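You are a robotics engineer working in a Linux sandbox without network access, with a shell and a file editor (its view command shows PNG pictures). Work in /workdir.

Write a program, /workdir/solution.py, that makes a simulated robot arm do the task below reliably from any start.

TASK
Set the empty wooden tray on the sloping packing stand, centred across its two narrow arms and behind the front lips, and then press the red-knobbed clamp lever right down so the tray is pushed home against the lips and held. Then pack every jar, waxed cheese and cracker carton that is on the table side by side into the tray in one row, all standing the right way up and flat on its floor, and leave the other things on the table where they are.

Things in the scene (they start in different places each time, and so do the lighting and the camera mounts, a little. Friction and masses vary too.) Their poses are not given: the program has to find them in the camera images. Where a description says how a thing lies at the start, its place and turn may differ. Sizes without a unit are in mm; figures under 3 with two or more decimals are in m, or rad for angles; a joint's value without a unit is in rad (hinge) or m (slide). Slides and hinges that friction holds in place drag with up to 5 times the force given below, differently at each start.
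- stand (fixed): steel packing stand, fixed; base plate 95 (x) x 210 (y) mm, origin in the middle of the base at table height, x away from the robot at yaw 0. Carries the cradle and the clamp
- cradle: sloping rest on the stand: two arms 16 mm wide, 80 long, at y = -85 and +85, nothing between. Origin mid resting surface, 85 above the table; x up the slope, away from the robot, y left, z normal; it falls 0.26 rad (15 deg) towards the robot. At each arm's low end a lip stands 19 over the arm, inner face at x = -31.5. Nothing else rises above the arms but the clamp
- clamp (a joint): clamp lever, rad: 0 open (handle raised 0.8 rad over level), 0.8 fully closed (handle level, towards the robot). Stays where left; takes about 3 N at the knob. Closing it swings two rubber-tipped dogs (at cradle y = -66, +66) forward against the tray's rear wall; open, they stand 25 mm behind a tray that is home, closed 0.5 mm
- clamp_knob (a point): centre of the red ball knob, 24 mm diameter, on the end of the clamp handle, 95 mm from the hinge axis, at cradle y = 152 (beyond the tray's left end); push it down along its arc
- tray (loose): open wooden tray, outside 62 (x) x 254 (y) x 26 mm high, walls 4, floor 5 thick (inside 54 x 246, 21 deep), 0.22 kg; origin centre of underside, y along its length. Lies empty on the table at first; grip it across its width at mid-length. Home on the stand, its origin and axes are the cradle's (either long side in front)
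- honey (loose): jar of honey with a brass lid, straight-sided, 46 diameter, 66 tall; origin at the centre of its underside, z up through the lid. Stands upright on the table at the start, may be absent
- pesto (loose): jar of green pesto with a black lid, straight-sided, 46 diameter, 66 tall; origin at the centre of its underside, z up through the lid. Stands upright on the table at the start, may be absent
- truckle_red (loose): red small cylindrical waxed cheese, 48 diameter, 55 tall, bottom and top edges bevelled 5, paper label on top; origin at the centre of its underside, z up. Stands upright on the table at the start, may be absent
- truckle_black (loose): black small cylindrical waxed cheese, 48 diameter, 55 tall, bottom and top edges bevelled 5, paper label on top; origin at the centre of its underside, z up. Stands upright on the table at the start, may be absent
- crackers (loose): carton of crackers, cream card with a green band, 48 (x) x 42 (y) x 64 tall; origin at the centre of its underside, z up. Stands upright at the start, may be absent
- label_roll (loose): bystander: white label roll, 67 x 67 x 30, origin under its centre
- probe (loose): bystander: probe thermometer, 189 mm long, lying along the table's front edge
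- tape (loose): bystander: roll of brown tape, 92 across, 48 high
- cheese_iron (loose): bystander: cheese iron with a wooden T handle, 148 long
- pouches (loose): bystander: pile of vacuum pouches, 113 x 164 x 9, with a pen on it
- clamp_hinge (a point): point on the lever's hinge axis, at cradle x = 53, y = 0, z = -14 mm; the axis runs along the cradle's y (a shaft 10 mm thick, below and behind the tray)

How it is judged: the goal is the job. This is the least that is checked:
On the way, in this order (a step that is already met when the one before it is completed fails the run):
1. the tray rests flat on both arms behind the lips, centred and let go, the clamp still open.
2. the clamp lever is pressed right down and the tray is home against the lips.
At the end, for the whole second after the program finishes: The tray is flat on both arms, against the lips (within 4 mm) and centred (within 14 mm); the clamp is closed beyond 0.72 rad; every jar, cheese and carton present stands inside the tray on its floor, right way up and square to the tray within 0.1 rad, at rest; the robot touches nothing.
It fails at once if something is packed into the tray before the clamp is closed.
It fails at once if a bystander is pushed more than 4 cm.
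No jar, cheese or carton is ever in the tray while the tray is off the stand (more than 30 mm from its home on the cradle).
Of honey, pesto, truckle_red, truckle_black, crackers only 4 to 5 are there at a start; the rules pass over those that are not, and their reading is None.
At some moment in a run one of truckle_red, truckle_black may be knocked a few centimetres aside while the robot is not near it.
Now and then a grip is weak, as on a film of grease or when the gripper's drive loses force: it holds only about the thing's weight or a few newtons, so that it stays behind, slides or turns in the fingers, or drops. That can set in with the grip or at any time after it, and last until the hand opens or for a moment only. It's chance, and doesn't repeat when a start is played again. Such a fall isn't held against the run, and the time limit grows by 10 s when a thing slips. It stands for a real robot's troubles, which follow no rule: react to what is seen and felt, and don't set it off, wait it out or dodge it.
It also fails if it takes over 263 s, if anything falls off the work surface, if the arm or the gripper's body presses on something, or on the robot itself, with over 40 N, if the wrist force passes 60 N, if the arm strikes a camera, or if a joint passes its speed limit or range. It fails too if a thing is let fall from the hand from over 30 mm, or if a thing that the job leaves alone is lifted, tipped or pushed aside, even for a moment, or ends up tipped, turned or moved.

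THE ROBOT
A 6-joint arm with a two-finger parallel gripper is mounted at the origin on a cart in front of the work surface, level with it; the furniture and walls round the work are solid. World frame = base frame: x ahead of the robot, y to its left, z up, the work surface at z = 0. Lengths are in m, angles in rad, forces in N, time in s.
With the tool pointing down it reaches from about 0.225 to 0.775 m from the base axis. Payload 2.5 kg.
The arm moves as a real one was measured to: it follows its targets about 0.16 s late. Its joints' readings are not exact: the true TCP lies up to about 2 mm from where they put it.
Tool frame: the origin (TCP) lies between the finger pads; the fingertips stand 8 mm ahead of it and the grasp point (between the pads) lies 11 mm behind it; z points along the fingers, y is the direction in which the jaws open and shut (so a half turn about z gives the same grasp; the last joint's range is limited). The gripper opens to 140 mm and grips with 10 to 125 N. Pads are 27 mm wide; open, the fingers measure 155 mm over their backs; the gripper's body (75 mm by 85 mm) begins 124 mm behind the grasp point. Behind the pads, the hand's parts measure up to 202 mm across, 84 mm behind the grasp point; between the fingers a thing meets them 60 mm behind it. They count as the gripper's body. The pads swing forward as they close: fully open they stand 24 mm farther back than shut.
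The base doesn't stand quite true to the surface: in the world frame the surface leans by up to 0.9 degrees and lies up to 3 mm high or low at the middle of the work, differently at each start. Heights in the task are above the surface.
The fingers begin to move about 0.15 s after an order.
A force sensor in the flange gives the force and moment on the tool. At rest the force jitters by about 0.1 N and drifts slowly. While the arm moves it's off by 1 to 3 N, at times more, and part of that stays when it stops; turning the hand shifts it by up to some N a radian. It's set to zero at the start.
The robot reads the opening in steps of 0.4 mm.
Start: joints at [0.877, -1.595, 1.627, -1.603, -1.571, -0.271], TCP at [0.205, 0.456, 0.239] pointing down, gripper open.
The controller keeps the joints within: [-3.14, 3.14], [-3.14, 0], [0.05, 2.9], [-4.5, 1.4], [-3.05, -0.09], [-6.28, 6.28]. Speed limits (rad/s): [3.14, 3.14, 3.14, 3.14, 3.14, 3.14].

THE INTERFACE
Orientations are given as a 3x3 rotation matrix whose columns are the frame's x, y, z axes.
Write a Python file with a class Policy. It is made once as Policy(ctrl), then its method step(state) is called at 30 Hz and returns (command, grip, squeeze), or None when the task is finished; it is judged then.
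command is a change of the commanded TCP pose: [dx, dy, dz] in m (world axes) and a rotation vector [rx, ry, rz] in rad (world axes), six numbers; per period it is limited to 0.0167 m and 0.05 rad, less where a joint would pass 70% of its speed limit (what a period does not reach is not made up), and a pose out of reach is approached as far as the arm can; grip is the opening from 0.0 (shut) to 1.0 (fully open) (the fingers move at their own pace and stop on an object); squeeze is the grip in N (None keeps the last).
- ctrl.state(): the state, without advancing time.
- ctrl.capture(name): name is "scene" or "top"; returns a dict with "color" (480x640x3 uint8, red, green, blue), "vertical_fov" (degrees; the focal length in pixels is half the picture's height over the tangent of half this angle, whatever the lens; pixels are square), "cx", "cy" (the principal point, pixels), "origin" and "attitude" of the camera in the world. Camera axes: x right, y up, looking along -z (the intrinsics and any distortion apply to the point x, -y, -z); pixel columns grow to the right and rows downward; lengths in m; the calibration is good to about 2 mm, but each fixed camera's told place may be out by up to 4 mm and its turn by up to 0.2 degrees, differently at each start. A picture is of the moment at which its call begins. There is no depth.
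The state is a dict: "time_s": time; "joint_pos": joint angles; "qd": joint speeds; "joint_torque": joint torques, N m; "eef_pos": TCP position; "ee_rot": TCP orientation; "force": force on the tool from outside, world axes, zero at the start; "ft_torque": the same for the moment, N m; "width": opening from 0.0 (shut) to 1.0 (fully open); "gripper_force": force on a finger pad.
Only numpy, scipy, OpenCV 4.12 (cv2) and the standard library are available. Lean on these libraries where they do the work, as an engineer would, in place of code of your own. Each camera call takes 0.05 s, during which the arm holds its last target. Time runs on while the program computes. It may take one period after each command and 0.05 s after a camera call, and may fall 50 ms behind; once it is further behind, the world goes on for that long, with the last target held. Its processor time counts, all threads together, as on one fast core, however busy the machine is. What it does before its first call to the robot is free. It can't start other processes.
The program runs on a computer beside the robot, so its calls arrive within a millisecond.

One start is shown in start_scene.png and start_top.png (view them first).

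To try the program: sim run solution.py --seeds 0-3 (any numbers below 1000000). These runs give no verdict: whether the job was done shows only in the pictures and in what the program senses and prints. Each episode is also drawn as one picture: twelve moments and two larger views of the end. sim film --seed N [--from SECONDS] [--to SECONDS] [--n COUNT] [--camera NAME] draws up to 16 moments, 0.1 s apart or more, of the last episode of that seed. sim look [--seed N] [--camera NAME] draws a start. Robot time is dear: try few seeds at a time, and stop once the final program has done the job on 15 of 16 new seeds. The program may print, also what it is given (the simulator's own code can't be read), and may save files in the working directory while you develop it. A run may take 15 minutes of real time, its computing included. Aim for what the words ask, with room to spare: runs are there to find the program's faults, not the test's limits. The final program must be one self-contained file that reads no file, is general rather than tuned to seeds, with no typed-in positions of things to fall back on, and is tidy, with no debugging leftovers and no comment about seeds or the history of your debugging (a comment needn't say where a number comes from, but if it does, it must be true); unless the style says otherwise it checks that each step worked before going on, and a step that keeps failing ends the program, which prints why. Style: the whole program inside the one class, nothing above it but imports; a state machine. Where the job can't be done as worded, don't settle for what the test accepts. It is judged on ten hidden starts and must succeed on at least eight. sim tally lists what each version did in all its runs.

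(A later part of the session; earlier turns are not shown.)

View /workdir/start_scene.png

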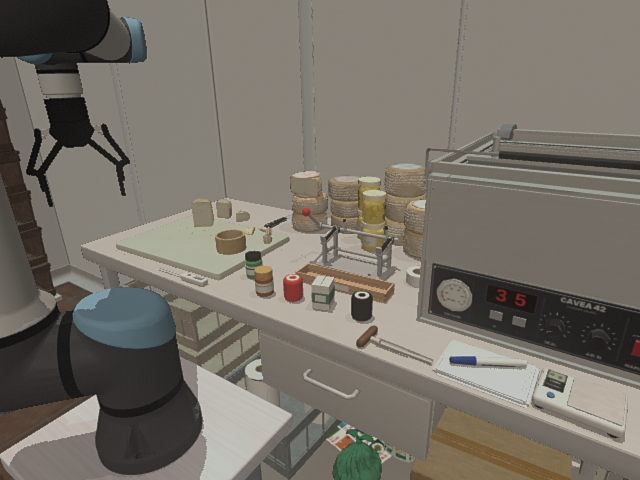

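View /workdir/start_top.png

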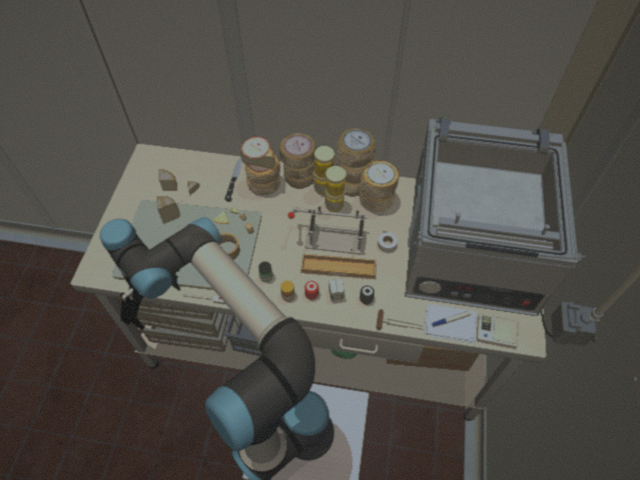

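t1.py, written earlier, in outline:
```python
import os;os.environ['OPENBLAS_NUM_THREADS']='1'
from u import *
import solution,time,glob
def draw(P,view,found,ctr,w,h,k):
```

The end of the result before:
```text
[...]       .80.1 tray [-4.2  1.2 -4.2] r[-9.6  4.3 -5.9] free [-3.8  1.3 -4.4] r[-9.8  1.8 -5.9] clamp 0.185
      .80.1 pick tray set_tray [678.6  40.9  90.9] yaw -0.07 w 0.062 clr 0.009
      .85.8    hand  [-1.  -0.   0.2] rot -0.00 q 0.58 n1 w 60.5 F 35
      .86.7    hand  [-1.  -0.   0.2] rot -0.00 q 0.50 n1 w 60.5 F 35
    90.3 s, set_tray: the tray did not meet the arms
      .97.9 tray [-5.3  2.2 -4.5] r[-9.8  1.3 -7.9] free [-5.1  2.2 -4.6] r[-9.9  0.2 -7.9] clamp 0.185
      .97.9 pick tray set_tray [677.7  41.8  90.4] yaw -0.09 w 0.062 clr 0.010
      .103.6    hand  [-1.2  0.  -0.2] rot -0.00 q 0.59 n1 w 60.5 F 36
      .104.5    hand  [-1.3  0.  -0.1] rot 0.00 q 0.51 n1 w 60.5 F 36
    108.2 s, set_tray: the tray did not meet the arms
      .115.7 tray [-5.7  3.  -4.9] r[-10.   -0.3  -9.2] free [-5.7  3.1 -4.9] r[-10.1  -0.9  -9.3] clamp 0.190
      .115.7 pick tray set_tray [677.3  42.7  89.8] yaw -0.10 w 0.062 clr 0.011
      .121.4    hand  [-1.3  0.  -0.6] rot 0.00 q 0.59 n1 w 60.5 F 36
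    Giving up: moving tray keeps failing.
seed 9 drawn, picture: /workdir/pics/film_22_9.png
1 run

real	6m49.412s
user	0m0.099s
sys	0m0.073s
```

```bash
cd /workdir; cat >> t1.py <<'E'
def restore(S,t,cams=('scene','top')):
    P=solution.Policy(None);V=[]
    for n in cams:
        x=min((x for x in S if x['name']==n),key=lambda x:abs(x['t']-t))
        import copy;P.__dict__.update(copy.deepcopy(x['attrs']));V.append(P._view(n,[x['shot']]))
    return P,V
E
python3 - <<'E'
from t1 import *
S,L=run(9);T=[]
P,V=restore(S,9.2);P._discover(V);P._locate_cradle(V)
T.append([draw(P,v,{'cradle':P.cradle,'knob':P._knob(0)},[.67,.07,.08],120,75,8) for v in V])
P,V=restore(S,26.1);P._track(V)
T.append([draw(P,v,{'tray':P.things['tray']},[.67,.07,.08],120,75,8) for v in V])
save('g.png',np.vstack([np.hstack(t) for t in T]))
for r in L[(L[:,0]>18)&(L[:,0]<23.2)][::3]: print('%.2f'%r[0],(r[1:7]*1e3).round(1),r[7:12].round(1))
E
```

View /workdir/g.png

```text
18.01 [677.4  40.1 138.3 679.   39.7 135.5] [-0.8  0.6 -1.3 60.5 37.2]
18.11 [677.8  40.2 137.2 680.2  39.7 130.8] [-0.9  0.6 -1.5 60.5 37.2]
18.21 [678.7  40.2 133.9 681.5  39.7 126.1] [-0.7  0.4 -1.1 60.5 37.2]
18.31 [679.8  40.2 129.6 682.8  39.7 121.3] [-0.5  1.1 -1.3 60.5 37.2]
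18.41 [681.   40.2 124.9 684.   39.7 116.6] [-0.5  0.2 -1.7 60.5 37.2]
18.51 [682.3  40.2 120.3 685.3  39.7 111.9] [-0.8  0.8 -1.5 60.5 37.2]
18.61 [683.5  40.2 115.5 686.5  39.7 107.2] [-0.4  0.8 -1.7 60.5 37.2]
18.71 [684.7  40.2 110.8 687.7  39.8 102.6] [-0.   0.4 -1.6 60.5 37.2]
18.81 [686.3  40.2 106.9 685.8  40.2 108.1] [-2.4  2.6  7.2 60.5 37.9]
18.91 [686.6  40.5 106.4 685.8  40.2 108.1] [ 6.6  0.7 -0.8 60.5 37.1]
19.01 [685.5  40.6 107.4 685.8  40.2 108.1] [-0.9  0.5 -1.2 60.5 37.3]
19.11 [685.2  40.7 107.7 685.9  40.2 107.9] [-0.1  0.4 -1.5 60.5 37.3]
19.21 [685.1  40.7 107.8 686.   40.2 107.2] [-0.2  0.3 -1.5 60.5 37.3]
19.31 [685.2  40.7 107.4 686.2  40.2 106.6] [-0.1  0.3 -0.6 60.5 37.3]
19.41 [685.4  40.7 107.  686.4  40.2 105.9] [-1.3  0.8  1.5 60.5 37.5]
19.51 [685.7  40.6 106.7 685.6  40.7 106.8] [-2.4  1.6  4.5 60.5 37.7]
19.61 [685.6  40.7 106.8 685.6  40.7 106.8] [-0.9 -0.3  3.2 60.5 37.6]
19.71 [685.3  40.9 106.9 685.6  40.7 106.8] [-0.9  0.1  2.  60.5 37.6]
19.81 [685.2  41.  107.  685.7  40.5 107. ] [-0.6  0.1  1.8 60.5 37.5]
19.91 [685.1  40.9 107.1 685.9  40.1 107.9] [-0.4  0.   1.5 60.5 37.5]
20.01 [685.1  40.8 107.3 686.1  39.8 108.6] [-0.8  0.5 -0.7 60.5 37.4]
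20.11 [685.2  40.5 107.8 686.1  39.7 108.8] [-0.3  0.4 -1.9 60.5 37.3]
20.21 [685.3  40.3 108.3 686.1  39.7 108.8] [-0.2  0.4 -1.7 60.5 37.3]
20.31 [685.3  40.3 108.4 686.1  39.7 108.8] [-0.3  0.5 -1.7 60.5 37.3]
20.41 [685.4  40.2 108.5 685.9  39.7 108.7] [-0.2  0.8 -1.7 60.5 37.3]
20.51 [685.3  40.2 108.5 685.2  39.7 108.5] [-0.   0.5 -1.7 60.5 37.3]
20.61 [684.9  40.2 108.4 684.5  39.7 108.3] [ 0.   0.7 -1.8 60.5 37.3]
20.71 [684.3  40.2 108.2 683.9  39.7 108.2] [-0.   0.7 -1.6 60.5 37.3]
20.81 [683.7  40.2 108.  683.2  39.7 108. ] [ 0.   0.5 -1.7 60.5 37.3]
20.91 [683.   40.2 107.9 682.5  39.7 107.8] [ 0.1  0.6 -1.2 60.5 37.3]
21.01 [682.3  40.2 107.7 681.9  39.7 107.6] [ 0.2  0.2 -1.8 60.5 37.3]
21.11 [681.7  40.2 107.5 681.2  39.7 107.4] [-0.1  0.4 -1.8 60.5 37.3]
21.21 [681.   40.2 107.3 680.5  39.7 107.3] [ 0.   0.5 -2.5 60.5 37.3]
21.31 [680.3  40.2 107.2 679.9  39.7 107.1] [-0.3  0.4 -1.9 60.5 37.3]
21.41 [679.7  40.2 107.  679.2  39.7 106.9] [-0.   0.9 -1.8 60.5 37.3]
21.51 [679.   40.2 106.8 678.5  39.6 106.7] [-0.1  0.7 -2.  60.5 37.3]
21.61 [678.5  40.1 106.8 677.9  39.6 106.6] [ 2.7  1.  -1.8 60.5 37.2]
21.71 [678.2  40.1 106.9 678.2  40.1 106.9] [ 5.6  1.4 -1.5 60.5 37.1]
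21.81 [678.1  40.1 107.1 678.2  40.1 106.9] [ 6.3  0.5 -1.3 60.5 37.1]
21.91 [678.1  40.2 107.2 678.2  40.1 106.9] [ 5.2 -0.1 -1.4 60.5 37.2]
22.01 [678.1  40.3 107.3 678.3  40.1 106.9] [ 4.9  0.2 -1.1 60.5 37.2]
22.11 [678.1  40.3 107.3 678.8  40.  106.7] [ 4.6  0.1 -1.3 60.5 37.2]
22.21 [678.3  40.4 107.1 679.5  39.9 106.5] [ 2.5  0.5 -0.4 60.5 37.3]
22.31 [678.6  40.4 106.7 680.1  39.8 106.2] [ 1.1  0.9 -1.1 60.5 37.3]
22.41 [678.9  40.4 106.3 678.8  40.4 106.4] [-0.3  1.2 -1.8 60.5 37.3]
22.51 [678.7  40.6 106.2 678.8  40.4 106.4] [ 1.5  0.6 -2.  60.5 37.2]
22.61 [678.5  40.7 106.4 678.8  40.4 106.4] [ 2.9  0.4 -1.5 60.5 37.2]
22.71 [678.5  40.7 106.5 678.8  40.4 106.4] [ 3.2 -0.1 -1.6 60.5 37.2]
22.81 [678.4  40.8 106.5 678.8  40.4 106.4] [-0.3  0.7  0.3 62.9  0. ]
22.91 [678.2  40.9 106.4 678.8  40.4 106.4] [-0.2  0.3  0.  70.3  0. ]
23.01 [678.2  40.9 106.4 678.8  40.4 106.4] [-0.2  0.3  0.1 70.3  0. ]
23.11 [678.2  40.9 106.4 678.7  40.4 106.7] [-0.3  0.4  0.1 70.3  0. ]
```

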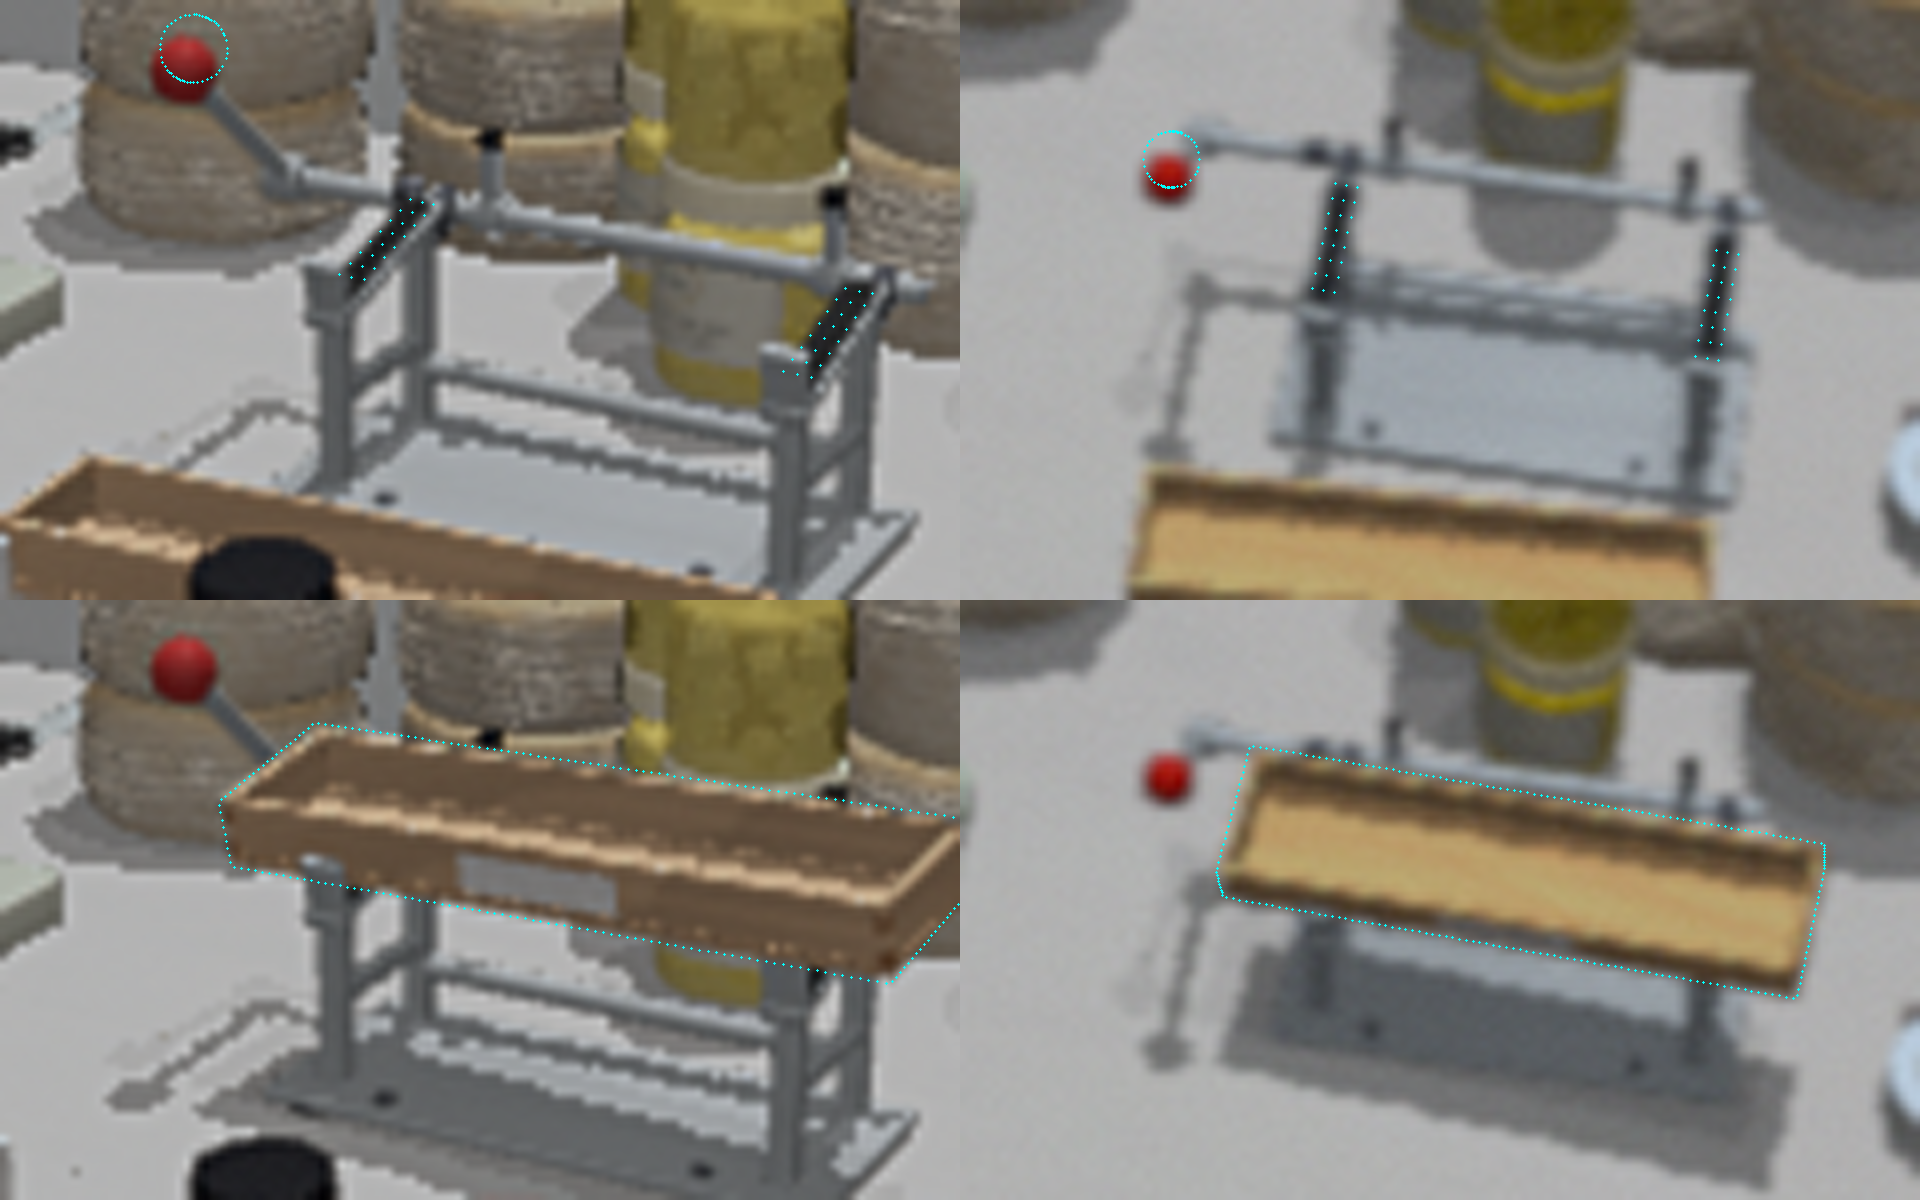

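```bash
cd /workdir; cat >> t1.py <<'E'
def calibrated():
    for f in sorted(glob.glob('data/f_*')):
        out=pickle.load(open(f,'rb'))[0];P=solution.Policy(None)
        for n in P.CAMERAS:
            P._view(n,out[0][n]);S=[]
            for d in out[1:]: P.sensed=d['st'];S.append((P._tool(),P._view(n,d[n])))
            M,sup=P._align('fingertips',S,S[0][1]['eye'],np.full(6,.001),(6,4,3,2,1.5,1.5));P.camera_fix[n]=np.linalg.inv(M)
        yield P,[P._view(n,out[0][n]) for n in P.CAMERAS]
E
python3 - <<'E'
from t1 import *
np.set_printoptions(precision=1)
T=[]
for P,V in calibrated():
    P._discover(V);X=np.array([p[:3,3] for n,p in P.things.items()]);c=np.linalg.lstsq(np.c_[X[:,:2],np.ones(len(X))],X[:,2],rcond=None)[0]
    print('plane',c*1e3,dict(zip(P.things,((X[:,2]-X[:,:2]@c[:2]-c[2])*1e3).round(1).tolist())))
    k=P._find('knob',P._bench_grid(.01,.15),V)[1]
    P.models['dog']=P._solid([(5*np.sin(a),-5*np.cos(a),'dark') for a in np.linspace(0,np.pi,9)])
    P.models['shaft']=P._solid([(0,-60,'pale'),(5,-60,'pale'),(5,60,'pale'),(0,60,'')]);m=P.models['shaft'];kk=abs(m['edges'][:,0,2])<.055;m['edges']=m['edges'][kk];m['drawn']=m['drawn'][kk]
    D=[]
    for y in(-.086,-.218):
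        g=k@P._pose_grid(np.arange(.03,.1,.002),y+np.arange(-.012,.013,.002),np.arange(-.046,-.02,.002));g=g[P._score('dog',g,V).argmax()]
        g=g@P._pose_grid(*[np.arange(-.002,.0021,.0005)]*3);D.append(g[P._score('dog',g,V).argmax()])
    d=D[0][:3,3]-D[1][:3,3];yaw=np.arctan2(-d[0],d[1]);F=P._pose(*k[:3,3],yaw)
    q,sh=P._fit('shaft',F@P._pose(.068,-.152,-.066,roll=np.pi/2),V,(.01,0,.03),(.005,0,.005))
    print('knob h',1e3*(k[2,3]-k[:2,3]@c[:2]-c[2]),'yaw',yaw,[(np.linalg.inv(F)@x)[:3,3]*1e3 for x in D+[sh]],'shaft yaw',np.arctan2(sh[0,2],-sh[1,2]),sh[:3,3]*1e3)
    T.append([draw(P,v,{'knob':k,'dog':D[1],'shaft':sh},[.67,.07,.1],120,60,8) for v in V])
save('g.png',np.vstack([np.hstack(t) for t in T]))
E
```

View /workdir/g.png

```text
plane [-8.8 -0.5  4.8] {'truckle_black': -0.1, 'truckle_red': -0.1, 'pesto': 0.6, 'honey': 0.6, 'crackers': -0.8, 'label_roll': -0.3, 'tray': 0.1}
knob h 146.30879610046242 yaw 0.13050403311064765 [array([ 22.4, -75.6, -47. ]), array([  22.4, -236.9,  -48. ]), array([  71.7, -152.5,  -69.4])] shaft yaw 0.10245334472726461 [753.3  59.5  75.8]
plane [-4.5  3.2  6.1] {'truckle_black': -0.4, 'truckle_red': -0.9, 'pesto': 1.4, 'honey': 0.5, 'crackers': 0.1, 'label_roll': 0.9, 'tray': -1.6}
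knob h 144.3375851383092 yaw 0.10591446213464462 [array([ 22.5, -76.8, -48. ]), array([  22.5, -228.2,  -31.5]), array([  63.8, -151.5,  -66.5])] shaft yaw 0.125532414903035 [751.   31.9  81.5]
plane [-7.2  1.7  3.7] {'truckle_black': -0.1, 'truckle_red': 0.1, 'pesto': 0.8, 'honey': 1.2, 'crackers': -1.4, 'label_roll': 0.4, 'tray': -0.9}
knob h 145.45707772554934 yaw 0.3175488984499169 [array([  7.9, -78.4, -47. ]), array([   7.9, -228.9,  -32. ]), array([  67.8, -151.9,  -67.2])] shaft yaw 0.3108408040462635 [775.   68.2  77.5]
plane [ 0.6 13.9 -4. ] {'truckle_black': -0.1, 'truckle_red': -0.4, 'pesto': -0.1, 'honey': 1.1, 'crackers': -0.9, 'label_roll': -0.0, 'tray': 0.3}
knob h 153.40215562376224 yaw -0.07618812017461216 [array([ 62.9, -88. , -36. ]), array([  62.9, -219.4,  -40.5]), array([  67.5, -152. ,  -65.3])] shaft yaw -0.08971310658925989 [726.4  34.5  87.2]
```

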